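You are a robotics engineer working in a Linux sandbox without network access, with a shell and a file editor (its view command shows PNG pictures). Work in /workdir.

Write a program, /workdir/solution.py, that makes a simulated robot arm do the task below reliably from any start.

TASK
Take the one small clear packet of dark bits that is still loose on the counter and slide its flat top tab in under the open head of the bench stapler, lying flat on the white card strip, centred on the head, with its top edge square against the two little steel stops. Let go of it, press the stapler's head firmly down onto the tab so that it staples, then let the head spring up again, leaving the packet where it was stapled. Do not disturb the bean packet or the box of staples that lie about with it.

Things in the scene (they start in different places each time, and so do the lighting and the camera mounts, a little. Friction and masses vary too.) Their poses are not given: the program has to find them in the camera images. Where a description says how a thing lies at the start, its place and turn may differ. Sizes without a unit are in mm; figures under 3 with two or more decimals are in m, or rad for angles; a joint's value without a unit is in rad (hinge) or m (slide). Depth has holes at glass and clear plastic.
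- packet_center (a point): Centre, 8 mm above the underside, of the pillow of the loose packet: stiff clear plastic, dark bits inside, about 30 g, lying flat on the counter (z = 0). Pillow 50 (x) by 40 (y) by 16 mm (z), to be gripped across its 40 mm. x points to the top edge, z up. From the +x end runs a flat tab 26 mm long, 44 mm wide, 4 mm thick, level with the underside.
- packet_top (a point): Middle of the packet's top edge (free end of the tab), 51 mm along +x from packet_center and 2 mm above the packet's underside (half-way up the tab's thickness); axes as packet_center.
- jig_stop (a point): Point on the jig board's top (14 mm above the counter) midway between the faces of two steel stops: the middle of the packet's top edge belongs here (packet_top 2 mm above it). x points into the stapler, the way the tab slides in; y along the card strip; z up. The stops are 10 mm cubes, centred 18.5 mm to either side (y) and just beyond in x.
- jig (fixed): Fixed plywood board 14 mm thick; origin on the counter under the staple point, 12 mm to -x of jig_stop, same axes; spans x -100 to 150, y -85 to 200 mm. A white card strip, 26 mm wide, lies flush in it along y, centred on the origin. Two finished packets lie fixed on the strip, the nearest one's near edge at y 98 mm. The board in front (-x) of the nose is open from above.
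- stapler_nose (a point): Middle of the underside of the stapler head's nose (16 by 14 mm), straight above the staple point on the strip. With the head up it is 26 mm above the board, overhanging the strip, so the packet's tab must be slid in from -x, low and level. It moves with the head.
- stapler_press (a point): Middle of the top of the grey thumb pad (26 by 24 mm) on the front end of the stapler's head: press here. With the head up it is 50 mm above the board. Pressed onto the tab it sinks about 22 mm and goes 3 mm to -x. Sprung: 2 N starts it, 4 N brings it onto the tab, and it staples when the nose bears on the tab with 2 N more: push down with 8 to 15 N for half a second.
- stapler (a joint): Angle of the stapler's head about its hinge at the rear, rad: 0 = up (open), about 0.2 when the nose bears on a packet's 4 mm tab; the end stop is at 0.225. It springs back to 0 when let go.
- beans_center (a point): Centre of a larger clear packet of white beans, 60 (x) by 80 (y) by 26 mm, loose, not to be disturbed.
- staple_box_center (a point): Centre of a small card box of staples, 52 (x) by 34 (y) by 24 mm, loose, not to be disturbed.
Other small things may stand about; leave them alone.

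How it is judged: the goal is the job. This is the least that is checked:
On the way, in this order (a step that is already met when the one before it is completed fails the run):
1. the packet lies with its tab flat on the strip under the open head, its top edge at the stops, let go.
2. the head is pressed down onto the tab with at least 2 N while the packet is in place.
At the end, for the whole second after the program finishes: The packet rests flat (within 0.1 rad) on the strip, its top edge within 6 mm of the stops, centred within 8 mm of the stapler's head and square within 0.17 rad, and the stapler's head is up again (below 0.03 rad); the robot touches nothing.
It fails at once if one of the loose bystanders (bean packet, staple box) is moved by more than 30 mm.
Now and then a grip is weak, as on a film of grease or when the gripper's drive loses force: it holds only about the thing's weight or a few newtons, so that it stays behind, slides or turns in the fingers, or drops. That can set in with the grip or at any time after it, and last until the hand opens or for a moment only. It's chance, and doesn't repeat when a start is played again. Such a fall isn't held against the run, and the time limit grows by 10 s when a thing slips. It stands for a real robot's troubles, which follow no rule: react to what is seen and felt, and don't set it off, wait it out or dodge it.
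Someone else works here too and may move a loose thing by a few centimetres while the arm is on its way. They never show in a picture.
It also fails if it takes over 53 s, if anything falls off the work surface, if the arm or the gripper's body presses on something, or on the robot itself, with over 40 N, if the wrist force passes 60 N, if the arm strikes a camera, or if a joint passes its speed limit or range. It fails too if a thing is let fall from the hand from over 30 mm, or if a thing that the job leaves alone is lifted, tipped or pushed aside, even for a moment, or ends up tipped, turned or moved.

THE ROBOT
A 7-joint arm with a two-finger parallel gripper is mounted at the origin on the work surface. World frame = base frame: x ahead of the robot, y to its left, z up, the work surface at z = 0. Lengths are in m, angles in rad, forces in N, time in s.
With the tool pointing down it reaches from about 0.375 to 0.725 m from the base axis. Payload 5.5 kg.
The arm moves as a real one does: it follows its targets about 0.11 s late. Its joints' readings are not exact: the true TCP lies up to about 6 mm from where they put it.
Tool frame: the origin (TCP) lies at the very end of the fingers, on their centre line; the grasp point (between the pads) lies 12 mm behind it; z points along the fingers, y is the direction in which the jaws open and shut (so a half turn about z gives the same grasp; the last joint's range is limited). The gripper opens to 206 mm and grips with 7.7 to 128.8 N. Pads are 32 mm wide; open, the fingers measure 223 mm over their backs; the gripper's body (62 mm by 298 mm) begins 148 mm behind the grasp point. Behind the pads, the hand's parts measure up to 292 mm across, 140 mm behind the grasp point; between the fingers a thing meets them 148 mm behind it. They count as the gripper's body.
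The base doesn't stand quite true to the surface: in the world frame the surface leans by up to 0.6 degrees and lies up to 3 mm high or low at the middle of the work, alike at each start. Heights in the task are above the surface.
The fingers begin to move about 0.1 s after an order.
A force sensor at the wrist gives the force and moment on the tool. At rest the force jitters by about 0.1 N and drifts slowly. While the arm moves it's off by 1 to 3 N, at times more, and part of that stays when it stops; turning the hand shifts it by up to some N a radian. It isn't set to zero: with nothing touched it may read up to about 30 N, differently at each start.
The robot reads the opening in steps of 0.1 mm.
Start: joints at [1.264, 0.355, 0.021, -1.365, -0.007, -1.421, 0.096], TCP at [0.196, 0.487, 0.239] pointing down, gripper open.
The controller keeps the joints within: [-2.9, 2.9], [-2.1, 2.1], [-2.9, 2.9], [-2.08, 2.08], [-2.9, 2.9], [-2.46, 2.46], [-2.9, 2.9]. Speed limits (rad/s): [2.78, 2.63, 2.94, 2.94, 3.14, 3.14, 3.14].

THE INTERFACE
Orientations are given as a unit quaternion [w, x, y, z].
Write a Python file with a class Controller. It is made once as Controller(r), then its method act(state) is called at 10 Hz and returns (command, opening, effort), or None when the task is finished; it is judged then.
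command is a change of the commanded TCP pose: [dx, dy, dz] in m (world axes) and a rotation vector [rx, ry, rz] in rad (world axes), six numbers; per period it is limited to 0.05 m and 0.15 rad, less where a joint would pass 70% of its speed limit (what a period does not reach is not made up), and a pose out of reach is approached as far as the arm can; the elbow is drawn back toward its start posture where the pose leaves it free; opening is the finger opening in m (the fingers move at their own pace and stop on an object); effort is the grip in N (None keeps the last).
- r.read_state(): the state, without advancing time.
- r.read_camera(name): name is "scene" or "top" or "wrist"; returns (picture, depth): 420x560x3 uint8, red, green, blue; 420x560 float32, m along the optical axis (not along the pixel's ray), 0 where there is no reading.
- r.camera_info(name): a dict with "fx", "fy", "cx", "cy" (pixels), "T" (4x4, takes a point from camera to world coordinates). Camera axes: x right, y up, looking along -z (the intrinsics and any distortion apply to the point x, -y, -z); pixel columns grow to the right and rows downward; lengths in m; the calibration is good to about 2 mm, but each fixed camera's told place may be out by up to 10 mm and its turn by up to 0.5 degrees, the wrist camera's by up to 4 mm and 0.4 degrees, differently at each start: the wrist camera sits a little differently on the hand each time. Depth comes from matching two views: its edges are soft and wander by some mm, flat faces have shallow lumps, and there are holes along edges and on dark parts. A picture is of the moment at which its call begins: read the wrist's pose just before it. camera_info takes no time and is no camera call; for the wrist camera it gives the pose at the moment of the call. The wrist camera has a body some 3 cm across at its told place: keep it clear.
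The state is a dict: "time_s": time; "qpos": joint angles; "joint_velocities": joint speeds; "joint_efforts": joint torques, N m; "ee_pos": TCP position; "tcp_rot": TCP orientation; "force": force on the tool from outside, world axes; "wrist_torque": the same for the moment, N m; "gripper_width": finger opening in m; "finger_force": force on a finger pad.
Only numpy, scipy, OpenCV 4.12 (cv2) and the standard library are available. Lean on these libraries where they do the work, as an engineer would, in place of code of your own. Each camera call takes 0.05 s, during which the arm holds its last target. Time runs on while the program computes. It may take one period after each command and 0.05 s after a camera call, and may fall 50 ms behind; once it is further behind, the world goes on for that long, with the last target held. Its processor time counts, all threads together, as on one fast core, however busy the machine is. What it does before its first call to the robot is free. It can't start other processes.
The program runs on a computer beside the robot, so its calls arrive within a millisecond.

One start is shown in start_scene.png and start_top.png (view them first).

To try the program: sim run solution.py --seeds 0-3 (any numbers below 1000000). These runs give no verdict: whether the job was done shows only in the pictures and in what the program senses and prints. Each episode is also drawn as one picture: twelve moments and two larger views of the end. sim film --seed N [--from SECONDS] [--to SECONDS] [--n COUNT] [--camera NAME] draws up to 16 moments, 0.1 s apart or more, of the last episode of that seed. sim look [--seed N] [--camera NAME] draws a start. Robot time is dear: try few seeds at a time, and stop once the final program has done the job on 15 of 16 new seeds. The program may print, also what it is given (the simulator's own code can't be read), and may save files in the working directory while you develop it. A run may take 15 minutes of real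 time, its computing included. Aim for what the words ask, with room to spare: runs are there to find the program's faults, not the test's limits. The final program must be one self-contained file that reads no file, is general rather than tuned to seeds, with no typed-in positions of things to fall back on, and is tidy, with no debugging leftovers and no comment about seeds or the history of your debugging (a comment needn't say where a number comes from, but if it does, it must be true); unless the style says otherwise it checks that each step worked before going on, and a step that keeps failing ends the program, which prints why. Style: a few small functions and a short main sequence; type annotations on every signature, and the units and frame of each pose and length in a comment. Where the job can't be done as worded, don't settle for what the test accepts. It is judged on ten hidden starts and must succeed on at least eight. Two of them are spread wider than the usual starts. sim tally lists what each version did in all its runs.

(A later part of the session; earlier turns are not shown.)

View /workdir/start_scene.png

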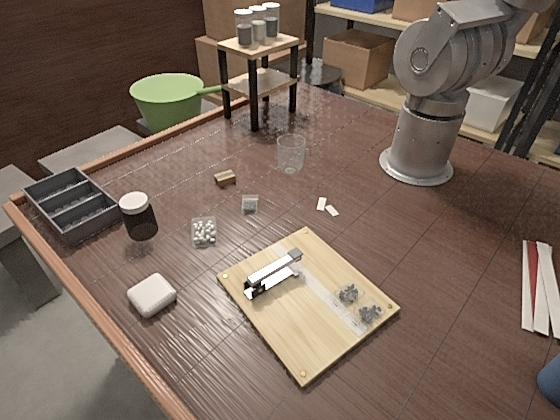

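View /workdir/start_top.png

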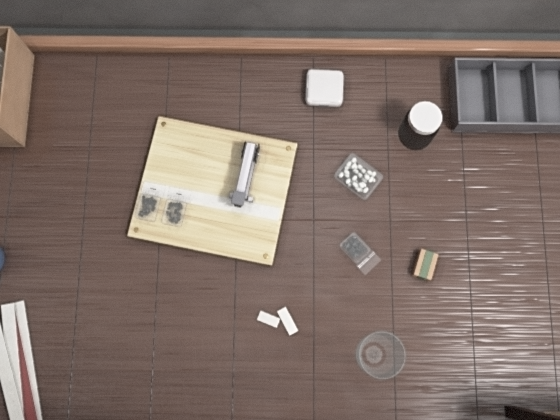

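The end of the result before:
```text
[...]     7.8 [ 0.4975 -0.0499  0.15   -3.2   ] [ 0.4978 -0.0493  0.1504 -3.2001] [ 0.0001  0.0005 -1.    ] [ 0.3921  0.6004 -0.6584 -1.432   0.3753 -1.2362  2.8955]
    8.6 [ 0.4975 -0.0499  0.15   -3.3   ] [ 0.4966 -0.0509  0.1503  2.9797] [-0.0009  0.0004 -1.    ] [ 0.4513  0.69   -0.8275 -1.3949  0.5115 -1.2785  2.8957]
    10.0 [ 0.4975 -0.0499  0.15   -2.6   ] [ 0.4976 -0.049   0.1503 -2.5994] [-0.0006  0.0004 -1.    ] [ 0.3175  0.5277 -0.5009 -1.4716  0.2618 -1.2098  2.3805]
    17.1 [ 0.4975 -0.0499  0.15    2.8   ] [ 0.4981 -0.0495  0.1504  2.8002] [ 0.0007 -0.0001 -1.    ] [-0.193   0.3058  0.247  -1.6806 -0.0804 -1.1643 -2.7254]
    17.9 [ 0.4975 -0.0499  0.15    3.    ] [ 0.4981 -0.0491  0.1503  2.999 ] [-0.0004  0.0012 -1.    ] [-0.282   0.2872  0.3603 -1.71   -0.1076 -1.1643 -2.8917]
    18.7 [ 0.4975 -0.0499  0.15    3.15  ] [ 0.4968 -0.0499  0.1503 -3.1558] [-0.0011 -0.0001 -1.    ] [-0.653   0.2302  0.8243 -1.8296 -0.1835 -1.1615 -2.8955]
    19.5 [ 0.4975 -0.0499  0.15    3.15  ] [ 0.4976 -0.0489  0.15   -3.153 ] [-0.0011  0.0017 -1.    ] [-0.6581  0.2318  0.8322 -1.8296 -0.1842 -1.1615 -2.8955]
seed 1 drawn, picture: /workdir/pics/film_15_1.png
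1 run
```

```bash
cd /workdir; cat > solution.py <<'E'
"""Slide the loose packet's tab under the bench stapler and staple it.

The top camera finds the jig and the packet roughly; the wrist camera measures both before each
step that needs them; the counter, the board, the stops and the stapler are then found by touch.
Clear plastic gives no depth, so the packet is recognised by the shape of its hole in the depth.

Units: m, rad, N, s. Frames, all with z up:
  world   the robot's base frame
  jig     on the board's top at the staple point, x into the stapler
  packet  on the underside below the pillow's centre, x toward the tab
  hand    at the TCP, x toward the wrist camera's side, jaws along y
"""
from __future__ import annotations

from typing import Any, Generator, Iterator, NamedTuple

import cv2
import numpy as np
from scipy.ndimage import gaussian_filter1d
from scipy.optimize import least_squares
from scipy.spatial.transform import Rotation

cv2.setNumThreads(1)

Array = np.ndarray
Span = tuple[float, float]
Motion = Generator[Array, None, Any]  # yields one six-number TCP command per period


class Side(NamedTuple):
    """An upright face of a thing, in m in the thing's own frame."""
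    axis: int    # 0: faces along x, 1: along y
    at: float    # its place on that axis; it faces away from the origin
    along: Span  # the stretch of it that is measured, on the other axis
    z: Span      # its lower and upper edge


# The jig, in m in the jig frame.
BOARD_THICKNESS = 0.014
BOARD_SIZE, BOARD_MIDDLE = (0.250, 0.285), (0.025, 0.0575)
BOARD_SIDES = [Side(0, x, (-0.075, 0.190), (-BOARD_THICKNESS, 0.0)) for x in (-0.100, 0.150)] + [
    Side(1, y, (-0.090, 0.140), (-BOARD_THICKNESS, 0.0)) for y in (-0.085, 0.200)]
SEATED_X = -0.039  # the packet's origin with its top edge at the stops
ENTRY_X = -0.075   # the packet's origin with its tab well clear of the head
PAD_Z = 0.050      # the thumb pad's top with the head up
PRESS_X = -0.013   # the TCP with the fingertips' front edge on the middle of the pad

# The packet, in m in the packet frame.
PACKET_SIZE, PACKET_MIDDLE_X = (0.076, 0.042), 0.013
TAB_THICKNESS = 0.004
PACKET_SIDES = [Side(0, -0.025, (-0.014, 0.014), (0.002, 0.014)),
                Side(0, 0.051, (-0.020, 0.020), (0.0, TAB_THICKNESS)),
                *(Side(1, y, (-0.019, 0.019), (0.002, 0.014)) for y in (-0.020, 0.020)),
                *(Side(1, y, (0.038, 0.049), (0.0, TAB_THICKNESS)) for y in (-0.022, 0.022))]
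ZIP_X = (0.029, 0.036)  # the opaque zip lines across the tab

PERIOD = 0.1               # s
OPEN, SHUT = 0.060, 0.020  # finger openings about the pillow, m
GRIP_FORCE = 15.0          # N
PRESS_FORCE = 11.5         # N
TRAVEL_Z = 0.13            # above the counter, m: clears what stands on it
ATTEMPTS = 4


class StepFailed(Exception):
    """A step's check was not met."""


def require(condition: bool, reason: str) -> None:
    if not condition:
        raise StepFailed(reason)


def wrap(angle: float) -> float:
    return (angle + np.pi) % (2 * np.pi) - np.pi


def grid(xs: Any, ys: Any, z: float = 0.0) -> Array:
    """The points (x, y, z) for all xs and ys, shaped (len(xs), len(ys), 3)."""
    x, y = np.meshgrid(xs, ys, indexing="ij")
    return np.dstack([x, y, np.full(x.shape, z)])


class Pose(NamedTuple):
    """A level frame: origin in m, turn about z in rad; in the world unless stated otherwise."""
    x: float
    y: float
    z: float
    yaw: float

    def axes(self) -> Array:
        return Rotation.from_rotvec([0.0, 0.0, self.yaw]).as_matrix()

    def to_world(self, points: Any) -> Array:
        return np.asarray(points) @ self.axes().T + self[:3]

    def to_local(self, points: Any) -> Array:
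        return (np.asarray(points) - self[:3]) @ self.axes()

    def moved(self, x: float = 0.0, y: float = 0.0, z: float = 0.0, yaw: float = 0.0) -> Pose:
        """This frame shifted and turned in its own axes."""
        return Pose(*self.to_world([x, y, z]), self.yaw + yaw)

    def seen_from(self, frame: Pose) -> Pose:
        """This frame's pose in the given frame."""
        return Pose(*frame.to_local(self[:3]), wrap(self.yaw - frame.yaw))


# ---------------------------------------------------------------------------------- seeing

class View:
    """One camera's picture and depth. Points are in m in the world frame."""

    def __init__(self, robot: Any, camera: str) -> None:
        info = robot.camera_info(camera)
        picture, depth = robot.read_camera(camera)
        self.focal = np.array([info["fx"], -info["fy"]])
        self.centre = np.array([info["cx"], info["cy"]])
        self.axes, self.eye = info["T"][:3, :3], info["T"][:3, 3]
        self.grey = cv2.cvtColor(picture, cv2.COLOR_RGB2GRAY).astype(np.float32) / 255
        self.holes = (depth == 0).astype(np.float32)
        pixels = np.dstack(np.indices(depth.shape)[::-1])
        rays = (pixels - self.centre) / self.focal @ self.axes[:, :2].T - self.axes[:, 2]
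        self.cloud = self.eye + rays * np.where(depth > 0, depth, np.nan)[..., None]
        self.z = self.cloud[..., 2].astype(np.float32)  # NaN in holes

    def sample(self, image: Array, points: Array, how: int = cv2.INTER_NEAREST) -> Array:
        """The image's values where a 2-D array of points is seen; NaN outside the picture."""
        local = (points - self.eye) @ self.axes
        pixels = self.centre + self.focal * local[..., :2] / -local[..., 2:]
        return cv2.remap(image, pixels.astype(np.float32), None, how, borderValue=np.nan)

    def level(self, points: Array, percentile: float = 50.0) -> float:
        """World z of what is seen in the points' direction; NaN if there is no depth there."""
        z = self.sample(self.z, points)
        return float(np.nanpercentile(z, percentile)) if np.isfinite(z).any() else np.nan


def match_rectangles(field: Array, points: Array, size: Span, rim: float) -> Iterator[Pose]:
    """Centres of rectangles (size, m) with field +1 inside and -1 on a rim (m) around, best first.

    The field is given at a grid of world points. Each yaw is open by a half turn.
    """
    cell = points[1, 0, 0] - points[0, 0, 0]
    half = int((np.hypot(*size) / 2 + rim) / cell)
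    offsets = grid(*[np.arange(-half, half + 1) * cell] * 2)
    yaws = np.linspace(0, np.pi, 30, endpoint=False)
    scores = []
    for yaw in yaws:
        beyond = (np.abs(Pose(0, 0, 0, yaw).to_local(offsets)[..., :2]) - np.divide(size, 2)).max(2)
        inside, around = beyond < 0, (beyond >= 0) & (beyond < rim)
        template = (inside / inside.sum() - around / around.sum()) / 2
        scores.append(cv2.filter2D(field.astype(np.float32), -1, template,
                                   borderType=cv2.BORDER_CONSTANT))
    scores = np.array(scores)
    best = scores.max(0)
    for _ in range(6):
        i, j = np.unravel_index(best.argmax(), best.shape)
        if best[i, j] < 0.45:
            return
        yield Pose(*points[i, j], yaws[scores[:, i, j].argmax()])
        best[np.linalg.norm(points - points[i, j], axis=2) < min(size)] = 0


def fit_outline(view: View, image: Array, guess: Pose, sides: list[Side], reach: float) -> Pose | None:
    """Fit x, y and yaw so that the sides lie where the image falls off, within reach (m) of the
    guess. Stretches hidden by something taller are left out. None if the outline doesn't fit."""
    eye = guess.to_local(view.eye)
    marks, normals = [], []
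    for side in sides:
        normal = np.eye(3)[side.axis] * np.sign(side.at)
        mark = np.zeros((24, 3))
        mark[:, side.axis], mark[:, 1 - side.axis] = side.at, np.linspace(*side.along, len(mark))
        mark[:, 2] = side.z[0] if eye @ normal > abs(side.at) else side.z[1]
        marks.append(mark)
        normals.append(np.tile(normal, (len(mark), 1)))
    marks, normals = np.vstack(marks), np.vstack(normals)

    steps = np.arange(-reach, reach, 0.00025)
    lines = guess.to_world(marks[:, None] + steps[:, None] * normals[:, None])
    profiles = view.sample(image, lines, cv2.INTER_LINEAR)
    falls = -gaussian_filter1d(profiles, 4, axis=1, order=1, mode="nearest")
    visible = np.isfinite(profiles).all(1) & ~(view.sample(view.z, lines) > guess.z + 0.02).any(1)
    used = visible & (falls.max(1) > 0.004)
    if min(np.abs(normals[used, :2]).sum(0)) < 8:
        return None
    edges = lines[used, falls[used].argmax(1)]

    def misses(shift: Array) -> Array:
        pose = guess.moved(shift[0], shift[1], 0.0, shift[2])
        return ((pose.to_local(edges) - marks[used]) * normals[used]).sum(1)

    fit = least_squares(misses, np.zeros(3), loss="soft_l1", f_scale=0.0007, x_scale=[1, 1, 20])
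    if np.sum(np.abs(fit.fun) < 0.003) < 0.65 * visible.sum():
        return None
    return guess.moved(fit.x[0], fit.x[1], 0.0, fit.x[2])


def measure_jig(view: View, guess: Pose, reach: float) -> Pose | None:
    """The jig frame from the board's top and its bright outline, within reach (m) of the guess."""
    top = guess.to_world(grid(np.linspace(-0.08, 0.06, 40), np.linspace(-0.07, 0.09, 40)))
    z = view.sample(view.z, top)
    z = z[np.abs(z - guess.z) < 0.025]
    if len(z) < 100:
        return None
    return fit_outline(view, view.grey, guess._replace(z=float(np.median(z))), BOARD_SIDES, reach)


def find_jig(view: View) -> Pose | None:
    """The jig frame from a view of the whole counter: a raised board with the stapler on it."""
    seen = view.cloud[::6, ::6].reshape(-1, 3)
    seen = seen[np.abs(seen[:, 2]) < 0.035]
    terms = np.c_[seen[:, :2], np.ones(len(seen))]
    counter = least_squares(lambda plane: terms @ plane - seen[:, 2], [0, 0, np.median(seen[:, 2])],
                            loss="cauchy", f_scale=0.002).x
    points = grid(np.arange(0.1, 1.0, 0.007), np.arange(-0.7, 0.7, 0.007))
    points[..., 2] = points[..., :2] @ counter[:2] + counter[2] + BOARD_THICKNESS
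    rise = view.sample(view.z, points) - points[..., 2]
    field = np.where(rise < 0.012, np.clip(1 + 2 * rise / BOARD_THICKNESS, -1, 1), 0)
    spine = grid(np.linspace(0.0, 0.09, 20), [0.0], 0.04)
    for board in match_rectangles(field, points, BOARD_SIZE, 0.025):
        for turn in (0.0, np.pi):
            jig = board.moved(yaw=turn).moved(-BOARD_MIDDLE[0], -BOARD_MIDDLE[1])
            jig = measure_jig(view, jig, 0.022)
            if jig is not None and view.level(jig.to_world(spine)) > jig.z + 0.02:
                return jig
    return None


def zip_points(packet: Pose) -> Array:
    return packet.to_world(grid(np.linspace(*ZIP_X, 15), np.linspace(-0.019, 0.019, 30), TAB_THICKNESS))


def find_packet(view: View, jig: Pose, near: Pose, radius: float, held: bool = False) -> Pose | None:
    """The loose packet's frame within radius (m) of near. A held packet is taken to be at near's
    height, any other to lie on what is seen around it."""
    span = np.arange(-radius - 0.05, radius + 0.05, 0.002 if radius < 0.3 else 0.003)
    points = grid(near.x + span, near.y + span, near.z + 0.006)
    holes = cv2.medianBlur(view.holes, 3)
    field = np.nan_to_num(2 * view.sample(holes, points) - 1)
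    field[view.sample(view.z, points) > near.z + 0.035] = 0
    on_jig = jig.to_local(points)
    finished = (np.abs(on_jig[..., 0] + 0.026) < 0.05) & (np.abs(on_jig[..., 1] - 0.15) < 0.06)
    field[finished] = -1
    for match in match_rectangles(field, points, PACKET_SIZE, 0.006):
        around = view.sample(view.z, match.to_world(
            grid(np.linspace(-0.05, 0.05, 40), np.linspace(-0.03, 0.03, 30))))
        around = around[np.abs(around - near.z) < 0.03]
        if len(around) < 50:
            continue
        z = near.z if held else float(np.median(around))
        middle = view.eye + (match[:3] - view.eye) * (z + 0.006 - view.eye[2]) / (match.z - view.eye[2])
        ways = [Pose(*middle[:2], z, match.yaw + turn).moved(-PACKET_MIDDLE_X) for turn in (0.0, np.pi)]
        opaque = [np.mean(view.sample(view.holes, zip_points(way)) == 0) for way in ways]
        if max(opaque) < 0.08:
            continue
        packet = fit_outline(view, holes, ways[int(np.argmax(opaque))], PACKET_SIDES, 0.007)
        if packet is not None:
            return packet
    return None


def carry_height(top: View, start: Pose, end: Pose, counter_z: float) -> float:
    """Height above the counter (m) for the packet's underside on the straight way from start to
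    end. What gives no depth, the packet's own place aside, is taken to be tall."""
    way = Pose(start.x, start.y, counter_z, np.arctan2(end.y - start.y, end.x - start.x))
    length = np.hypot(end.x - start.x, end.y - start.y)
    lane = grid(np.arange(-0.08, length + 0.06, 0.003), np.arange(-0.08, 0.08, 0.003))
    unseen = cv2.morphologyEx(top.holes, cv2.MORPH_OPEN, np.ones((7, 7), np.uint8))
    if (top.sample(unseen, way.to_world(lane)) != 0)[np.linalg.norm(lane, axis=2) > 0.075].any():
        return TRAVEL_Z
    seen = way.to_local(top.cloud[::2, ::2].reshape(-1, 3))
    beside = np.hypot(seen[:, 0] - np.clip(seen[:, 0], 0, length), seen[:, 1]) < 0.075
    return float(np.clip(seen[beside, 2].max(initial=0.0) + 0.02, 0.05, TRAVEL_Z))


# ---------------------------------------------------------------------------------- moving

def lean(hand: Pose) -> float:
    """How far (rad) the hand leans away from the base, where the elbow can't fold any further."""
    return max(0.0, 0.415 - np.hypot(hand.x, hand.y)) / 0.47


def tool_rotation(hand: Pose) -> Rotation:
    """World orientation of the tool, fingers down."""
    bearing = np.arctan2(hand.y, hand.x)
    tilt = Rotation.from_rotvec(lean(hand) * np.array([-np.sin(bearing), np.cos(bearing), 0.0]))
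    return tilt * Rotation.from_euler("xz", [np.pi, hand.yaw])


class Arm:
    """Motions of the hand frame. Each is a generator of one command per period."""

    def __init__(self, state: dict[str, Any]) -> None:
        self.state = state
        self.opening = OPEN
        self.target, self.target_rotation = self.hand(), self.rotation()

    def rotation(self) -> Rotation:
        return Rotation.from_quat(self.state["tcp_rot"], scalar_first=True)

    def hand(self) -> Pose:
        """The hand frame as the joints tell it."""
        forward = self.rotation().apply([1.0, 0.0, 0.0])
        return Pose(*self.state["ee_pos"], np.arctan2(forward[1], forward[0]))

    def holding(self) -> bool:
        return self.opening == SHUT and 0.034 < self.state["gripper_width"] < 0.050

    def step(self, hand: Pose) -> Motion:
        rotation = tool_rotation(hand)
        command = np.r_[np.subtract(hand[:3], self.target[:3]),
                        (rotation * self.target_rotation.inv()).as_rotvec()]
        self.target, self.target_rotation = hand, rotation
        yield command

    def wait(self, seconds: float) -> Motion:
        for _ in range(round(seconds / PERIOD)):
            yield np.zeros(6)

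    def set_fingers(self, opening: float) -> Motion:
        self.opening = opening
        yield from self.wait(0.4)

    def glide(self, goal: Pose, speed: float = 0.3) -> Motion:
        """A smooth straight move, at most speed (m/s). It ends early if the packet is lost."""
        start, end = np.array(self.target), np.array(goal)
        for pose in (start, end):  # the last joint can't turn through facing the base
            bearing = np.arctan2(pose[1], pose[0])
            pose[3] = bearing + wrap(pose[3] - bearing)
        if abs(wrap(end[3] - start[3])) < 0.15:
            end[3] = start[3] + wrap(end[3] - start[3])
        seconds = np.pi / 2 * max(np.linalg.norm((end - start)[:3]) / speed, abs(end[3] - start[3]) / 1.4)
        for phase in np.linspace(0, np.pi, max(4, int(seconds / PERIOD) + 2))[1:]:
            yield from self.step(Pose(*(start + (end - start) * (1 - np.cos(phase)) / 2)))
            require(self.opening != SHUT or self.holding(), "the packet slipped out of the fingers")

    def move(self, goal: Pose, speed: float = 0.3) -> Motion:
        """Glide to the goal, come to rest, and make up for what the arm didn't follow."""
        for _ in range(3):
            yield from self.glide(goal, speed)
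            yield from self.wait(0.3)
            if (np.linalg.norm(self.state["ee_pos"] - goal[:3]) < 0.005
                    and (self.rotation() * self.target_rotation.inv()).magnitude() < 0.02):
                return
            yield from self.wait(0.4)
            self.target, self.target_rotation = self.hand(), self.rotation()
        raise StepFailed("the arm can't reach its goal")

    def feel(self, way: tuple[float, float, float], speed: float, force: float = 3.0) -> Motion:
        """Creep along way (m, hand frame) at speed (m/s) until something resists with force (N) or
        touches an empty finger. Returns the hand frame at the touch, None if there was none."""
        start, tare = self.target, self.state["force"]
        distance = np.linalg.norm(way)
        direction = start.axes() @ way / distance
        for travel in np.arange(1, distance / (speed * PERIOD) + 2) * speed * PERIOD:
            yield from self.step(start.moved(*np.multiply(way, min(1.0, travel / distance))))
            if ((tare - self.state["force"]) @ direction > force
                    or self.opening != SHUT and self.state["finger_force"] > 0.5):
                return self.target._replace(z=self.hand().z)
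        return None

    def bear_down(self, tare: Array, lowest_z: float) -> Motion:
        """Push down with PRESS_FORCE over the tare (N, world), no lower than lowest_z (m, world).
        Returns whether the force was held for 0.8 s."""
        held = 0
        for _ in range(80):
            shortfall = PRESS_FORCE - (self.state["force"] - tare)[2]
            held = held + 1 if abs(shortfall) < 3.0 else 0
            if held * PERIOD > 0.8 or self.target.z < lowest_z:
                break
            yield from self.step(self.target.moved(z=-2e-5 * shortfall))  # m per N: the arm is stiff
        return held * PERIOD > 0.8


# ---------------------------------------------------------------------------------- the job

class Controller:
    jig: Pose          # jig frame, latest measurement
    packet: Pose       # packet frame, where it was last known to be
    grip_z: float      # TCP above the held packet's underside, m
    grip_y: float      # the fingers' centre line in the hand frame as the wrist camera sees it, m

    def __init__(self, r: Any) -> None:
        self.robot = r
        self.arm = Arm(r.read_state())
        self.home = self.arm.target  # leaves the top camera a free view
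        self.job = self.run()

    def act(self, state: dict[str, Any]) -> tuple[list[float], float, float] | None:
        self.arm.state = state
        try:
            command = next(self.job, None)
        except StepFailed as failure:
            print(f"Gave up: {failure}.")
            return None
        return None if command is None else (command.tolist(), self.arm.opening, GRIP_FORCE)

    def run(self) -> Motion:
        yield from self.survey()
        for attempt in range(1, ATTEMPTS + 1):
            try:
                yield from self.pick()
                yield from self.carry()
                yield from self.slide_in()
                self.check_seated(View(self.robot, "wrist"), 0.0025)
                break
            except StepFailed as failure:
                require(attempt < ATTEMPTS, f"{failure}, at the last of {ATTEMPTS} attempts")
                print(f"Trying again: {failure}.")
                yield from self.let_go()
        yield from self.staple()
        yield from self.inspect()
        print("Stapled.")

    def counter_z(self) -> float:
        return self.jig.z - BOARD_THICKNESS

    def search_from_top(self) -> None:
        """Find the jig and the packet anywhere in reach. The arm must be at home."""
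        self.top = View(self.robot, "top")
        jig = find_jig(self.top)
        require(jig is not None, "the top camera doesn't show the jig")
        self.top_counter_z = jig.z - BOARD_THICKNESS
        packet = find_packet(self.top, jig, Pose(0.5, 0.0, self.top_counter_z, 0.0), 0.55)
        require(packet is not None, "the top camera doesn't show the packet")
        self.jig, self.packet = jig, packet

    def survey(self) -> Motion:
        """Find the things from above, then measure the jig with the wrist camera in passing."""
        self.search_from_top()
        yield from self.arm.move(self.jig.moved(SEATED_X, 0.0, TRAVEL_Z))
        view = View(self.robot, "wrist")
        jig = measure_jig(view, self.jig, 0.03)
        require(jig is not None, "the wrist camera doesn't show the jig")
        self.jig = measure_jig(view, jig, 0.006) or jig

    def hover(self) -> Motion:
        """Close in on the packet, looking again at each stop since it may have been moved.
        Returns the view from just above it."""
        arm, low = self.arm, 0.035
        height = TRAVEL_Z if self.packet.z < arm.target.z - 0.08 else low
        for _ in range(6):
            yield from arm.move(self.packet.moved(z=height))
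            view = View(self.robot, "wrist")
            packet = find_packet(view, self.jig, self.packet, 0.16)
            if packet is None:
                yield from arm.glide(arm.target._replace(z=self.home.z))
                yield from arm.move(self.home)
                yield from self.survey()
                height = TRAVEL_Z
                continue
            off, self.packet = packet.seen_from(self.packet), packet
            if height == low and np.hypot(off.x, off.y) < 0.005 and abs(off.yaw) < 0.08:
                return view
            if np.hypot(off.x, off.y) < 0.02 and abs(off.yaw) < 0.3:
                height = low
            elif height == low:
                height = TRAVEL_Z
                yield from arm.glide(arm.target._replace(z=packet.z + height))
        raise StepFailed("the packet isn't seen to lie still")

    def pick(self) -> Motion:
        """Feel for the surface with the open fingers either side of the pillow, and grip it."""
        arm = self.arm
        view = yield from self.hover()
        tips = grid(np.linspace(-0.016, 0.016, 20), [-0.037, -0.034, -0.031, 0.031, 0.034, 0.037])
        ground = self.packet.z
        yield from arm.move(self.packet._replace(z=ground + 0.0065 + 0.04 * lean(self.packet)), 0.06)
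        touch = yield from arm.feel((0.0, 0.0, -0.016), 0.004)
        require(touch is not None, "the fingers found no surface beside the packet")
        yield from arm.step(touch.moved(z=0.002))
        yield from arm.wait(0.1)
        yield from arm.set_fingers(SHUT)
        require(arm.holding(), "the fingers didn't close on the pillow")
        self.grip_z = arm.hand().z - self.packet.z

    def carry(self) -> Motion:
        """Bring the packet in front of the stapler, 6 mm above the board, tab first."""
        arm = self.arm
        entry = self.jig.moved(ENTRY_X, 0.0, self.grip_z + 0.006)
        on_jig = self.packet.seen_from(self.jig)
        if -0.09 < on_jig.x < -0.03 and abs(on_jig.y) < 0.03 and abs(on_jig.yaw) < 0.5:
            yield from arm.glide(arm.target._replace(z=entry.z), 0.05)  # the tab may be under the head
        else:
            beside = entry.moved(y=np.clip(on_jig.y, -0.09, 0.0))
            z = self.counter_z() + self.grip_z + carry_height(self.top, self.packet, beside, self.top_counter_z)
            for stop in (arm.target, beside, entry):
                yield from arm.glide(stop._replace(z=z), 0.25)
        yield from arm.move(entry, 0.1)

    def slide_in(self) -> Motion:
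        """See how the packet sits in the fingers, slide it in up to the stops and let go."""
        arm = self.arm
        view = View(self.robot, "wrist")
        self.jig = measure_jig(view, self.jig, 0.006) or self.jig
        packet = find_packet(view, self.jig, arm.hand().moved(z=-self.grip_z), 0.04, held=True)
        require(packet is not None, "the packet isn't seen in the fingers")
        grip = packet.seen_from(arm.hand())
        sag = packet.z + TAB_THICKNESS - view.level(zip_points(packet))
        require(abs(sag) < 0.005 and abs(grip.x) < 0.008 and abs(grip.yaw) < 0.15,
                "the packet has shifted in the fingers")
        self.grip_y = grip.y

        short = self.jig.moved(SEATED_X - 0.004, 0.0, 0.004, -grip.yaw).moved(-grip.x, -grip.y, -grip.z)
        yield from arm.move(short, 0.06)
        touch = yield from arm.feel((0.0, 0.0, -0.010), 0.003)
        require(touch is not None, "the packet didn't come down on the board")
        yield from arm.step(touch.moved(z=0.0004))
        yield from arm.wait(0.3)
        yield from arm.feel((0.008, 0.0, 0.0), 0.005, 2.5)
        yield from arm.wait(0.1)
        yield from arm.set_fingers(OPEN)

    def check_seated(self, view: View, tolerance: float) -> None:
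        """The packet must lie square and within tolerance (m) of its seat in x and y."""
        self.jig = measure_jig(view, self.jig, 0.006) or self.jig
        seat = self.jig.moved(SEATED_X)
        packet = find_packet(view, self.jig, seat, 0.04)
        require(packet is not None, "the packet isn't seen under the stapler")
        off = packet.seen_from(seat)
        require(max(abs(off.x), abs(off.y)) < tolerance and abs(off.yaw) < 0.06,
                f"the packet lies {off.x * 1e3:.1f}, {off.y * 1e3:.1f} mm and {off.yaw:.2f} rad off its seat")

    def let_go(self) -> Motion:
        """After a failed step: set the packet down if it is still held, and open the fingers."""
        arm = self.arm
        if arm.opening == SHUT:
            yield from arm.wait(0.3)
            if arm.holding():
                touch = yield from arm.feel((0.0, 0.0, -TRAVEL_Z), 0.005)
                require(touch is not None, "there is nothing to set the packet down on")
                yield from arm.step(touch)
            yield from arm.set_fingers(OPEN)
        hand = arm.target
        self.packet = hand._replace(z=min(hand.z, self.jig.z))
        yield from arm.glide(hand._replace(z=max(hand.z, self.packet.z + 0.035)))

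    def staple(self) -> Motion:
        """Press the thumb pad with the shut fingertips, then rise to let the head up."""
        arm = self.arm
        above = self.jig.moved(PRESS_X, -self.grip_y, PAD_Z + 0.008)
        yield from arm.glide(arm.target._replace(z=above.z + 0.005), 0.15)
        yield from arm.set_fingers(0.002)
        for _ in range(2):
            yield from arm.move(above, 0.1)
            tare = arm.state["force"]
            touch = yield from arm.feel((0.0, 0.0, -0.016), 0.008)
            require(touch is not None, "the fingers didn't meet the thumb pad")
            yield from arm.glide(touch.moved(x=-0.0025, z=-0.0175), 0.03)
            pressed = yield from arm.bear_down(tare, touch.z - 0.027)
            yield from arm.glide(above.moved(z=0.005), 0.06)
            if pressed:
                return
        raise StepFailed("the stapler didn't take the pressing force")

    def inspect(self) -> Motion:
        """Stand off and see that the head is up and the packet still seated."""
        self.arm.opening = OPEN
        yield from self.arm.move(self.jig.moved(SEATED_X, 0.0, PAD_Z + 0.025), 0.15)
        view = View(self.robot, "wrist")
        self.check_seated(view, 0.004)
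        pad = self.jig.to_world(grid(*[np.linspace(-0.006, 0.006, 10)] * 2, PAD_Z))
        require(view.level(pad) > self.jig.z + PAD_Z - 0.003, "the stapler's head didn't spring up")
E
cat > t2.py <<'E'
import solution as S, glob,pickle,time
from solution import *
np.set_printoptions(precision=4,suppress=True,linewidth=150)
class Fake:
    def __init__(s,d): s.d=d
    def camera_info(s,n): return s.d[0]
    def read_camera(s,n): return s.d[1:]
A=lambda p: None if p is None else np.array(p)
if __name__=='__main__':
  for f in sorted(glob.glob('data/s_*')):
    d=pickle.load(open(f,'rb')); t=time.time(); v=View(Fake(d['top']),'')
    j=find_jig(v); t1=time.time(); p=find_packet(v,j,Pose(.5,0,j.z-.014,0),.55)
    print(f,A(j),A(p),round(t1-t,2),round(time.time()-t1,2),carry_height(v,p,j.moved(-.075,-.09),j.z-.014))
    vs=View(Fake(d['scene']),''); c=vs.cloud.reshape(-1,3); c=c[(c[:,2]>.13)&(c[:,1]<-.2)&(c[:,0]>0)&(c[:,2]<.5)]; k=np.hypot(c[:,0]-p.x,c[:,1]-p.y).argmin(); print('    tall',c[k],np.hypot(*(c[k,:2]-p[:2])))
  jig=Pose(.4773,.1762,.0197,.2612)
  for f in sorted(glob.glob('data/e_*'))[1:]:
    d,st=pickle.load(open(f,'rb')); t=time.time(); v=View(Fake(d),''); h=Arm(st).hand()
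    j=measure_jig(v,jig,.006); held=6<=int(f[7:9])<=10
    p=find_packet(v,jig,h.moved(z=-.0022) if held else h._replace(z=.01),.04 if held else .16,held)
    print(f,A(j and j.seen_from(jig)),A(p),A(p and p.seen_from(h)),A(p and j and p.seen_from(j)),p and round(v.level(zip_points(p))-p.z,4),round(time.time()-t,2))
E
python3 t2.py
```

```text
data/s_013760.pkl [0.4823 0.2154 0.0208 6.1235] [ 0.4037 -0.4409  0.0032  4.5224] 0.48 1.09 0.13
    tall [ 0.188  -0.495   0.2236] 0.22233534649705203
data/s_2ab715.pkl [0.616  0.0164 0.0277 5.9838] [ 0.591  -0.3075  0.0124  1.5233] 0.32 1.02 0.13
    tall [ 0.1885 -0.5078  0.1953] 0.44955835742487504
data/s_59e26e.pkl [0.4878 0.111  0.0203 0.1682] [ 0.5292 -0.3137  0.0043  4.878 ] 0.32 1.02 0.13
    tall [ 0.1997 -0.5072  0.1638] 0.38212880540041416
data/s_71d019.pkl [0.4723 0.1307 0.0198 6.0048] [ 0.3591 -0.2495  0.0058  5.4413] 0.32 1.02 0.13
    tall [ 0.187  -0.5131  0.165 ] 0.31483810628305187
data/s_89fa4d.pkl [0.5835 0.0789 0.0164 6.2124] [ 0.5817 -0.2823  0.0009  2.177 ] 0.32 1.01 0.05
    tall [ 0.2036 -0.4998  0.1951] 0.43621608276497387
data/s_adb748.pkl [0.4706 0.1943 0.0143 0.2686] [ 0.4782 -0.0573 -0.0043  3.4956] 0.48 1.53 0.05
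    tall [ 0.1963 -0.5029  0.1341] 0.5272556841498844
data/s_af176e.pkl [0.5681 0.1971 0.0039 6.0231] [ 0.4726 -0.078  -0.0136  0.3388] 0.5 1.52 0.05
    tall [ 0.1942 -0.4976  0.1321] 0.5035831126043058
data/s_b5d72a.pkl [0.5419 0.1782 0.0247 0.1561] [ 0.4262 -0.122   0.0075  0.393 ] 0.49 1.52 0.05
    tall [ 0.1866 -0.4932  0.1353] 0.44177470400962426
data/s_b6eda3.pkl [0.5449 0.0835 0.0195 6.1509] [ 0.4641 -0.2037  0.0041  5.2518] 0.5 1.53 0.13
    tall [ 0.1976 -0.5026  0.1718] 0.4004491774980392
data/s_c39ec2.pkl [0.5677 0.028  0.0127 6.0659] [ 0.5571 -0.2769 -0.0061  4.2441] 0.5 1.36 0.13
    tall [ 0.1907 -0.4943  0.1757] 0.4260283627942837
data/s_cd346e.pkl [0.497  0.0831 0.0227 0.0501] [ 0.3797 -0.3209  0.0083  2.2474] 0.38 1.3 0.05
    tall [ 0.1933 -0.4967  0.1797] 0.25622876104428416
data/s_db8e52.pkl [0.5868 0.1131 0.0301 6.0402] [ 0.6227 -0.132   0.0151  5.4964] 0.5 1.34 0.05
    tall [ 0.1891 -0.4927  0.1822] 0.5640442040796749
data/e_01_jig.pkl [ 0.0007  0.     -0.0005  0.0002] None None None None 0.45
data/e_02_hover.pkl [ 0.0018  0.0022 -0.0012 -0.0255] [ 0.4892 -0.075   0.0038  3.4904] [-0.0041  0.0213 -0.1328 -0.0057] [-0.0489 -0.2493 -0.0147 -3.0285] 0.0045 0.49
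data/e_03_low.pkl None [ 0.4891 -0.0751  0.0035  3.4849] [ 0.0016  0.0008 -0.041  -0.0065] None 0.0049 0.56
data/e_04_lower.pkl None [ 0.4892 -0.075   0.0036  3.4897] [-0.0007  0.0002 -0.0107 -0.0004] None 0.0047 0.57
data/e_05_grip.pkl None [ 0.4881 -0.0752  0.0037  3.4876] [ 0.0011  0.0006 -0.0022 -0.0027] None 0.0049 0.56
data/e_06_lift.pkl [ 0.0051  0.0045 -0.0013  0.0048] [ 0.4887 -0.0765  0.1048  3.4803] [ 0.0011  0.0008 -0.0022 -0.0082] [-0.0606 -0.2513  0.0864 -3.0689] 0.0045 0.31
data/e_07_over.pkl [ 0.0008 -0.0002 -0.0004  0.0001] [0.4056 0.1576 0.118  0.2645] [ 0.0007  0.0004 -0.0022  0.0029] [-0.0748  0.0008  0.0987  0.0033] 0.0047 0.31
data/e_08_front.pkl [ 0.0013  0.0003 -0.0005  0.0021] [0.4052 0.1569 0.0275 0.267 ] [ 0.0007  0.0004 -0.0022  0.0047] [-0.0759 -0.0001  0.0083  0.0037] 0.0046 0.31
data/e_09_near.pkl [ 0.0013  0.0005 -0.0004  0.0012] [0.4332 0.1631 0.0201 0.2572] [ 0.0009  0.0005 -0.0022  0.0004] [-0.0473 -0.0017  0.0008 -0.0052] 0.0476 0.31
data/e_10_in.pkl [ 0.0014  0.0004 -0.0005  0.002 ] [0.4407 0.1668 0.0195 0.2679] [ 0.0009  0.0002 -0.0022  0.0072] [-0.0392  0.      0.0003  0.0047] 0.0491 0.31
data/e_11_rel.pkl [ 0.0014  0.0003 -0.0004  0.0021] [0.4408 0.167  0.019  0.2704] [-0.0004  0.0003 -0.0032  0.0092] [-0.0391  0.0003 -0.0002  0.0071] 0.0496 0.57
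data/e_12_up.pkl [ 0.0013 -0.0002 -0.0004  0.0014] [0.4406 0.1669 0.019  0.2687] [-0.0019 -0.0007 -0.0731  0.0076] [-0.0391  0.0007 -0.0003  0.006 ] 0.0498 0.57
data/e_13_pad.pkl [-0.0002  0.0001 -0.0003 -0.0032] None None None None 0.55
data/e_14_pressed.pkl [-0.0003  0.0002 -0.0003 -0.0022] None None None None 0.55
data/e_15_end.pkl [-0.0001  0.0001 -0.0004 -0.0028] None None None None 0.55
```

```bash
cd /workdir; python3 - <<'E'
s=open('solution.py').read()
def rep(a,b):
    global s
    assert s.count(a)==1,a
    s=s.replace(a,b)
rep('''        start, end = np.array(self.target), np.array(goal)
        for pose in (start, end):  # the last joint can't turn through facing the base
            bearing = np.arctan2(pose[1], pose[0])
            pose[3] = bearing + wrap(pose[3] - bearing)
        if abs(wrap(end[3] - start[3])) < 0.15:
            end[3] = start[3] + wrap(end[3] - start[3])
''','''        bearing = np.arctan2(goal.y, goal.x)
        yaw = self.target.yaw + wrap(goal.yaw - self.target.yaw)
        if abs(yaw - bearing) > np.pi + 0.08:  # the hand can't turn on through facing the base
            yaw = bearing + wrap(yaw - bearing)
        start, end = np.array(self.target), np.array(goal._replace(yaw=yaw))
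''')
rep('''            self.target, self.target_rotation = self.hand(), self.rotation()
        raise''','''            lag = wrap(self.hand().yaw - self.target.yaw)
            self.target = self.hand()._replace(yaw=self.target.yaw + lag)
            self.target_rotation = self.rotation()
        raise''')
rep('''        return Rotation.from_rotvec([0.0, 0.0, self.yaw]).as_matrix()''','''        c, s = np.cos(self.yaw), np.sin(self.yaw)
        return np.array([[c, -s, 0.0], [s, c, 0.0], [0.0, 0.0, 1.0]])''')
rep("np.pi, 30, endpoint","np.pi, 24, endpoint")
rep('''cv2.filter2D(field.astype(np.float32), -1, template,
                                   borderType=cv2.BORDER_CONSTANT))''','''cv2.matchTemplate(padded, template.astype(np.float32), cv2.TM_CCORR))''')
rep("    scores = []\n","    padded = np.pad(field, half).astype(np.float32)\n    scores = []\n")
rep("0.002 if radius < 0.3 else 0.003","0.0025 if radius < 0.3 else 0.0035")
rep('''    def level(self, points: Array, percentile: float = 50.0) -> float:''','''    def level(self, points: Array) -> float:''')
rep("np.nanpercentile(z, percentile)","np.nanmedian(z)")
rep('''What gives no depth, the packet's own place aside, is taken to be tall."""''','''What gives no depth is taken to be tall, unless it is rectangular like a packet."""''')
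rep('''    unseen = cv2.morphologyEx(top.holes, cv2.MORPH_OPEN, np.ones((7, 7), np.uint8))
    if (top.sample(unseen, way.to_world(lane)) != 0)[np.linalg.norm(lane, axis=2) > 0.075].any():
''','''    unseen = cv2.morphologyEx(top.holes, cv2.MORPH_CLOSE, np.ones((3, 3)))
    unseen = cv2.morphologyEx(unseen, cv2.MORPH_OPEN, np.ones((5, 5)))
    for contour in cv2.findContours(unseen.astype(np.uint8), cv2.RETR_EXTERNAL, cv2.CHAIN_APPROX_SIMPLE)[0]:
        if cv2.contourArea(contour) > 0.85 * np.prod(cv2.minAreaRect(contour)[1]):
            cv2.drawContours(unseen, [contour], 0, 0, cv2.FILLED)
    if top.sample(unseen, way.to_world(lane)).any():
''')
rep("np.clip(on_jig.y, -0.09, 0.0)","np.clip(on_jig.y, -0.06, 0.0)")
a=s.index("    def hover("); b=s.index("        touch = yield from arm.feel((0.0, 0.0, -0.016), 0.004)")
s=s[:a]+'''    def hover(self) -> Motion:
        """Close in on the packet, looking again at each stop since it may have been moved."""
        arm = self.arm
        close = arm.target.z < self.packet.z + 0.08
        for _ in range(7):
            yield from arm.move(self.packet.moved(z=HOVER_Z if close else TRAVEL_Z))
            packet = find_packet(View(self.robot, "wrist"), self.jig, self.packet, 0.16)
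            if packet is None and not close:
                yield from arm.glide(arm.target._replace(z=self.home.z))
                yield from arm.move(self.home)
                yield from self.survey()
                continue
            shift, turn = np.inf, np.inf
            if packet is not None:
                off, self.packet = packet.seen_from(self.packet), packet
                shift, turn = np.hypot(off.x, off.y), abs(off.yaw)
            if close and shift < 0.005 and turn < 0.08:
                return
            was_close, close = close, shift < 0.025 and turn < 0.3
            if was_close and not close:
                yield from arm.glide(arm.target._replace(z=self.packet.z + TRAVEL_Z))
        raise StepFailed("the packet isn't seen to lie still")

    def pick(self) -> Motion:
        """Feel for the surface with the open fingers either side of the pillow, and grip it."""
        arm = self.arm
        yield from self.hover()
        tips = self.jig.to_local(self.packet.to_world(grid([-0.017, 0.017], [-0.04, 0.04])))
        over_board = (np.abs(tips[..., :2] - BOARD_MIDDLE) < np.divide(BOARD_SIZE, 2)).all(2).any()
        ground = self.jig.z if over_board else self.packet.z
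        yield from arm.move(self.packet._replace(z=ground + 0.0065 + 0.04 * lean(self.packet)), 0.06)
'''+s[b:]
rep("ATTEMPTS = 4","HOVER_Z = 0.035            # above the packet's underside, m: for the last look at it\nATTEMPTS = 4")
rep("self.packet.z + 0.035)","self.packet.z + HOVER_Z)")
rep("touch.moved(z=0.0004)","touch.moved(z=0.001)")
rep('''self.check_seated(View(self.robot, "wrist"), 0.0025)''','''self.check_seated(View(self.robot, "wrist"))''')
rep("self.check_seated(view, 0.004)","self.check_seated(view)")
rep('''view: View, tolerance: float) -> None:
        """The packet must lie square and within tolerance (m) of its seat in x and y."""''','''view: View) -> None:
        """The packet must be seen at the stops, centred and square."""''')
rep("max(abs(off.x), abs(off.y)) < tolerance and","abs(off.x) < 0.0025 and abs(off.y) < 0.0035 and")
open('solution.py','w').write(s)
E
python3 t2.py | grep -v tall
cat > hook.py <<'E'


# ---- development logging
import pickle, hashlib
np.set_printoptions(precision=4,suppress=True,linewidth=170)
_C=Controller; _fp=find_packet; _G={}
def find_packet(view,jig,near,radius,held=False):
    p=_fp(view,jig,near,radius,held); c=_G['c']
    print(f"  {c.arm.state['time_s']:.1f} packet",None if p is None else (np.array(p),'jig',np.array(p.seen_from(jig)),'hand',np.array(p.seen_from(c.arm.hand())),round(view.level(zip_points(p))-p.z,4)) , f"q4 {c.arm.state['qpos'][3]:.2f} q7 {c.arm.state['qpos'][6]:.2f}")
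    return p
class _R:
    def __init__(s,r): s.r=r; s.n=0; s.id=None
    def read_state(s): return s.r.read_state()
    def camera_info(s,n): s.i=s.r.camera_info(n); return s.i
    def read_camera(s,n):
        o=s.r.read_camera(n)
        if s.id is None: s.id=hashlib.md5(o[0].tobytes()).hexdigest()[:5]; print('id',s.id)
        pickle.dump(((s.i,*o),_G['c'].arm.state),open(f'/workdir/data/r_{s.id}_{s.n:02d}.pkl','wb')); s.n+=1
        return o
_bd=Arm.bear_down; _fe=Arm.feel
def bd(s,tare,lo):
    g=_bd(s,tare,lo); F=[]; z0=s.hand().z
    try:
        while True:
            yield next(g); F.append((s.state['force']-tare)[2])
    except StopIteration as e:
        print('  press',len(F),np.round(F[:1]+F[-14:],1),'z',round(s.hand().z-_G['c'].jig.z,4),'travel',round(lo+.027-s.hand().z,4),s.state['force']-tare); return e.value
def fe(s,way,*a):
    t0=s.state['time_s']; f0=s.state['force']; r=yield from _fe(s,way,*a)
    print(f"  {s.state['time_s']:.1f} feel",way,round(s.state['time_s']-t0,1),r is not None,np.round(s.state['force']-f0,1)); return r
Arm.bear_down=bd; Arm.feel=fe
class Controller(_C):
    def __init__(s,r): _G['c']=s; super().__init__(_R(r)); s.weak=False
    def act(s,st):
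        w=s.arm.holding() and st['finger_force']<10
        if w!=s.weak: print(f"  {st['time_s']:.1f} weak",w,round(st['finger_force'],1),st['gripper_width'])
        s.weak=w
        return super().act(st)
E
cat solution.py hook.py | sed 's/np.float64//' > dev.py; sim run dev.py --seeds 0,2,3 | sed 's/array//g'
```

```text
data/s_013760.pkl [0.4822 0.2157 0.0208 6.1213] [ 0.4037 -0.4409  0.0035  4.5203] 0.22 0.15 0.13
data/s_2ab715.pkl [0.616  0.0163 0.0277 5.9889] [ 0.5909 -0.3075  0.0128  1.5222] 0.15 0.16 0.13
data/s_59e26e.pkl [0.4878 0.111  0.0202 0.1677] [ 0.5292 -0.3136  0.0045  4.8725] 0.1 0.1 0.05
data/s_71d019.pkl [0.4724 0.1307 0.0197 6.0036] [ 0.3591 -0.2495  0.006   5.4345] 0.11 0.13 0.13
data/s_89fa4d.pkl [0.5832 0.079  0.0164 6.211 ] [ 0.5816 -0.2823  0.0011  2.1773] 0.12 0.1 0.13
data/s_adb748.pkl [0.4706 0.1944 0.0141 0.2687] [ 0.4781 -0.0573 -0.0041  3.5008] 0.11 0.1 0.05
data/s_af176e.pkl [0.5683 0.197  0.004  6.0218] [ 0.4726 -0.078  -0.0135  0.3437] 0.12 0.1 0.05
data/s_b5d72a.pkl [0.5418 0.1782 0.0247 0.1579] [ 0.4262 -0.122   0.0073  0.3915] 0.1 0.1 0.05
data/s_b6eda3.pkl [0.5448 0.0835 0.0195 6.1489] [ 0.4641 -0.2036  0.0041  5.2518] 0.12 0.1 0.05
data/s_c39ec2.pkl [0.5676 0.028  0.0129 6.066 ] [ 0.5571 -0.2769 -0.0062  4.2427] 0.12 0.1 0.05
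data/s_cd346e.pkl [0.4967 0.0831 0.0229 0.0453] [ 0.3797 -0.3209  0.0087  2.2495] 0.1 0.1 0.05
data/s_db8e52.pkl [0.5867 0.1134 0.03   6.0347] [ 0.6227 -0.132   0.0149  5.4995] 0.12 0.1 0.05
data/e_01_jig.pkl [ 0.0007  0.     -0.0005  0.0002] None None None None 0.07
data/e_02_hover.pkl [ 0.0018  0.0022 -0.0012 -0.0255] [ 0.4892 -0.075   0.0037  3.4916] [-0.0041  0.0212 -0.1329 -0.0045] [-0.0489 -0.2493 -0.0148 -3.0273] 0.0045 0.08
data/e_03_low.pkl None [ 0.489  -0.0751  0.0035  3.4871] [ 0.0016  0.0008 -0.041  -0.0043] None 0.0049 0.07
data/e_04_lower.pkl None [ 0.4892 -0.075   0.0036  3.4921] [-0.0007  0.0001 -0.0108  0.0021] None 0.0047 0.07
data/e_05_grip.pkl None [ 0.488  -0.0749  0.0037  3.4971] [ 0.0011  0.0002 -0.0022  0.0068] None 0.0048 0.07
data/e_06_lift.pkl [ 0.0051  0.0045 -0.0013  0.0048] [ 0.4885 -0.076   0.1048  3.4929] [ 0.0011  0.0003 -0.0022  0.0044] [-0.0606 -0.2508  0.0864 -3.0563] 0.0045 0.06
data/e_07_over.pkl [ 0.0008 -0.0002 -0.0004  0.0001] None None None None 0.05
data/e_08_front.pkl [ 0.0013  0.0003 -0.0005  0.0021] [0.4052 0.157  0.0275 0.2637] [ 0.0007  0.0005 -0.0022  0.0014] [-0.0759 -0.      0.0083  0.0004] 0.0046 0.06
data/e_09_near.pkl [ 0.0013  0.0005 -0.0004  0.0012] [0.4332 0.1629 0.0201 0.2624] [ 0.001   0.0003 -0.0022  0.0056] [-0.0473 -0.0019  0.0008 -0.    ] 0.0476 0.06
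data/e_10_in.pkl [ 0.0014  0.0004 -0.0005  0.002 ] [0.4408 0.1667 0.0195 0.2701] [ 0.0009  0.0001 -0.0022  0.0093] [-0.0392 -0.      0.0003  0.0068] 0.0491 0.06
data/e_11_rel.pkl [ 0.0014  0.0003 -0.0004  0.0021] [0.4408 0.167  0.019  0.2673] [-0.0003  0.0003 -0.0032  0.0061] [-0.0391  0.0003 -0.0003  0.004 ] 0.0496 0.08
data/e_12_up.pkl [ 0.0013 -0.0002 -0.0004  0.0014] [0.4406 0.1669 0.019  0.2661] [-0.002  -0.0006 -0.0731  0.0051] [-0.0391  0.0007 -0.0003  0.0035] 0.0498 0.08
data/e_13_pad.pkl [-0.0002  0.0001 -0.0003 -0.0032] None None None None 0.07
data/e_14_pressed.pkl [-0.0003  0.0002 -0.0003 -0.0022] None None None None 0.07
data/e_15_end.pkl [-0.0001  0.0001 -0.0004 -0.0028] None None None None 0.07
seed 0: ran (31.68 s, 0.13 s of it while the program computed)
  peaks (forces smoothed over 0.04 s; joint_speed as a share of its limit): {'wrist_N': 11.45, 'joint_speed': 0.52}
  printed:
    id 2ab71
      0.0 packet (([ 0.5909, -0.3075,  0.0128,  1.5222]), 'jig', ([ 0.0699, -0.3172, -0.0149,  1.8164]), 'hand', ([-0.5898, -0.663 , -0.2253,  0.3332]), np.float64(0.0018)) q4 -1.37 q7 0.10
      6.1 packet (([ 0.5903, -0.3174,  0.0039,  1.5242]), 'jig', ([ 0.0795, -0.3198, -0.0158,  1.824 ]), 'hand', ([-0.008 , -0.0003, -0.1402,  0.0023]), np.float64(0.0048)) q4 -1.10 q7 -1.84
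      7.1 packet (([ 0.5905, -0.3172,  0.0037,  1.5221]), 'jig', ([ 0.0796, -0.3196, -0.0159,  1.8219]), 'hand', ([-0.0009, -0.0014, -0.0343, -0.0027]), np.float64(0.0047)) q4 -1.22 q7 -1.86
      10.2 feel (0.0, 0.0, -0.016) 2.0 True [-1.8  1.3  7.9]
      16.3 packet (([0.5366, 0.031 , 0.0253, 5.9968]), 'jig', ([-0.0758, -0.0025,  0.0057,  0.0081]), 'hand', ([ 0.0005, -0.0031, -0.0005,  0.0134]), np.float64(0.0047)) q4 -1.63 q7 0.39
      19.4 feel (0.0, 0.0, -0.01) 1.8 True [-1.1  0.4  6.4]
      20.6 feel (0.008, 0.0, 0.0) 0.8 True [-2.5  0.8 -0.1]
      21.1 packet (([0.5727, 0.0231, 0.0194, 5.9903]), 'jig', ([-0.039 ,  0.0007, -0.0002,  0.0013]), 'hand', ([ 0.0003, -0.0029, -0.0019,  0.0152]), np.float64(0.0498)) q4 -1.54 q7 0.43
      24.4 feel (0.0, 0.0, -0.016) 1.4 True [-1.  -0.1  1.9]
      press 33 [ 3.3  3.3  4.6  6.2  7.4  8.3  9.1  9.8 10.4 10.5 10.6 10.8 10.9 11.2 11.3] z 0.0275 travel 0.0206 [-0.2675 -0.4332 11.2818]
      30.3 packet (([0.573 , 0.0232, 0.0194, 5.9841]), 'jig', ([-0.0385,  0.0009, -0.0002, -0.0017]), 'hand', ([ 0.0015,  0.001 , -0.0772, -0.0059]), np.float64(0.0496)) q4 -1.47 q7 0.43
    Stapled.
seed 2: ran (28.18 s, 0.13 s of it while the program computed)
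  peaks (forces smoothed over 0.04 s; joint_speed as a share of its limit): {'wrist_N': 11.41, 'joint_speed': 0.19}; upsets: ['packet was moved 19 mm at 4.1 s']
  printed:
    id db8e5
      0.0 packet (([ 0.6227, -0.132 ,  0.0149,  5.4995]), 'jig', ([ 0.0953, -0.229 , -0.0151, -0.5352]), 'hand', ([-0.4151, -0.6271, -0.2232, -1.9727]), np.float64(0.0039)) q4 -1.37 q7 0.10
      4.9 packet (([ 0.6282, -0.1487,  0.0035,  5.4844]), 'jig', ([ 0.1159, -0.232 , -0.0153, -0.5389]), 'hand', ([ 0.0159, -0.0105, -0.1409, -0.0178]), np.float64(0.0048)) q4 -1.10 q7 0.60
      5.9 packet (([ 0.6288, -0.1484,  0.0033,  5.4862]), 'jig', ([ 0.1164, -0.2316, -0.0155, -0.5371]), 'hand', ([ 0.0004,  0.    , -0.0355,  0.0009]), np.float64(0.0047)) q4 -1.24 q7 0.60
      8.7 feel (0.0, 0.0, -0.016) 1.7 True [-1.5  0.9 11.1]
      12.6 packet (([0.4985, 0.1211, 0.024 , 6.0207]), 'jig', ([-0.0798, -0.0053,  0.0054, -0.0067]), 'hand', ([-0.0017, -0.0033, -0.0033, -0.0033]), np.float64(0.0047)) q4 -1.74 q7 0.61
      15.7 feel (0.0, 0.0, -0.01) 1.7 True [-1.4  0.1  4.2]
      17.2 feel (0.008, 0.0, 0.0) 1.1 True [-3.5 -0.1  0.9]
      17.7 packet (([0.5402, 0.1173, 0.0184, 6.0316]), 'jig', ([-0.0387,  0.002 , -0.0002,  0.0023]), 'hand', ([-0.0026, -0.0021, -0.0048,  0.0007]), np.float64(0.0496)) q4 -1.60 q7 0.55
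      20.7 feel (0.0, 0.0, -0.016) 1.2 True [-1.1  0.9  1.5]
      press 35 [ 3.7  4.   3.9  4.3  6.1  7.5  8.5  9.2  9.9 10.3 10.5 10.9 11.2 11.2 11.5] z 0.029 travel 0.021 [-1.847   1.9603 11.4534]
      26.8 packet (([0.54  , 0.117 , 0.0186, 6.0263]), 'jig', ([-0.0389,  0.0022, -0.0001, -0.0005]), 'hand', ([ 0.0016,  0.0018, -0.0768, -0.0048]), np.float64(0.0494)) q4 -1.54 q7 0.55
    Stapled.
seed 3: ran (31.63 s, 0.13 s of it while the program computed)
  peaks (forces smoothed over 0.04 s; joint_speed as a share of its limit): {'wrist_N': 27.64, 'joint_speed': 0.62}; upsets: ['packet was moved 25 mm at 4.2 s']
  printed:
    id cd346
      0.0 packet (([ 0.3797, -0.3209,  0.0087,  2.2495]), 'jig', ([-0.1351, -0.3982, -0.0142,  2.2042]), 'hand', ([-0.6809, -0.472 , -0.2294,  1.0604]), np.float64(0.0025)) q4 -1.37 q7 0.10
      5.9 packet (([ 0.3681, -0.2973,  0.0032,  2.232 ]), 'jig', ([-0.1438, -0.3767, -0.0165,  2.1932]), 'hand', ([ 0.0258, -0.0052, -0.1363, -0.0165]), np.float64(0.0049)) q4 -1.64 q7 -2.85
      6.6 packet (([ 0.3682, -0.2976,  0.0034,  2.2353]), 'jig', ([-0.1438, -0.3771, -0.0163,  2.1965]), 'hand', ([-0.0023,  0.0004, -0.1302, -0.0006]), np.float64(0.005)) q4 -1.72 q7 -2.82
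      7.4 packet (([ 0.368 , -0.2966,  0.0033,  2.2368]), 'jig', ([-0.1438, -0.3761, -0.0163,  2.198 ]), 'hand', ([ 0.0005,  0.0002, -0.035 ,  0.0011]), np.float64(0.0044)) q4 -1.84 q7 -2.82
      10.7 feel (0.0, 0.0, -0.016) 2.1 True [-3.3 -1.  17.2]
      11.4 weak True 6.9 0.039962
      11.5 weak False 15.0 0.039962
      15.4 packet (([0.4208, 0.0799, 0.0244, 0.0339]), 'jig', ([-0.0772, -0.0023,  0.0048, -0.0066]), 'hand', ([-0.0007, -0.002 ,  0.0011, -0.0041]), np.float64(0.0019)) q4 -1.87 q7 0.04
      17.3 feel (0.0, 0.0, -0.01) 0.7 True [-1.2 -0.3  3.4]
      18.8 feel (0.008, 0.0, 0.0) 1.1 True [-3.  -0.3  0.5]
      19.3 packet (([0.4595, 0.0837, 0.0196, 0.038 ]), 'jig', ([-0.0383, -0.0001, -0.    , -0.0026]), 'hand', ([-0.0021, -0.0027, -0.0037, -0.007 ]), np.float64(0.0499)) q4 -1.81 q7 0.12
      22.7 feel (0.0, 0.0, -0.016) 1.5 True [-1.2 -0.2  2. ]
      press 51 [ 3.1 24.7 24.7 24.4 24.6 19.4 14.3 12.7 12.4 11.9 11.7 11.4 11.3 11.  11. ] z 0.0279 travel 0.0198 [-2.6642  2.6596 11.0217]
      30.3 packet (([0.459 , 0.0838, 0.0197, 0.0472]), 'jig', ([-0.0391,  0.0008, -0.0002,  0.0061]), 'hand', ([ 0.0009,  0.0003, -0.0766,  0.0055]), np.float64(0.0496)) q4 -1.77 q7 0.20
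    Stapled.
seed 0 drawn, picture: /workdir/pics/film_18_0.png
seed 2 drawn, picture: /workdir/pics/film_18_2.png
seed 3 drawn, picture: /workdir/pics/film_18_3.png
3 run
```

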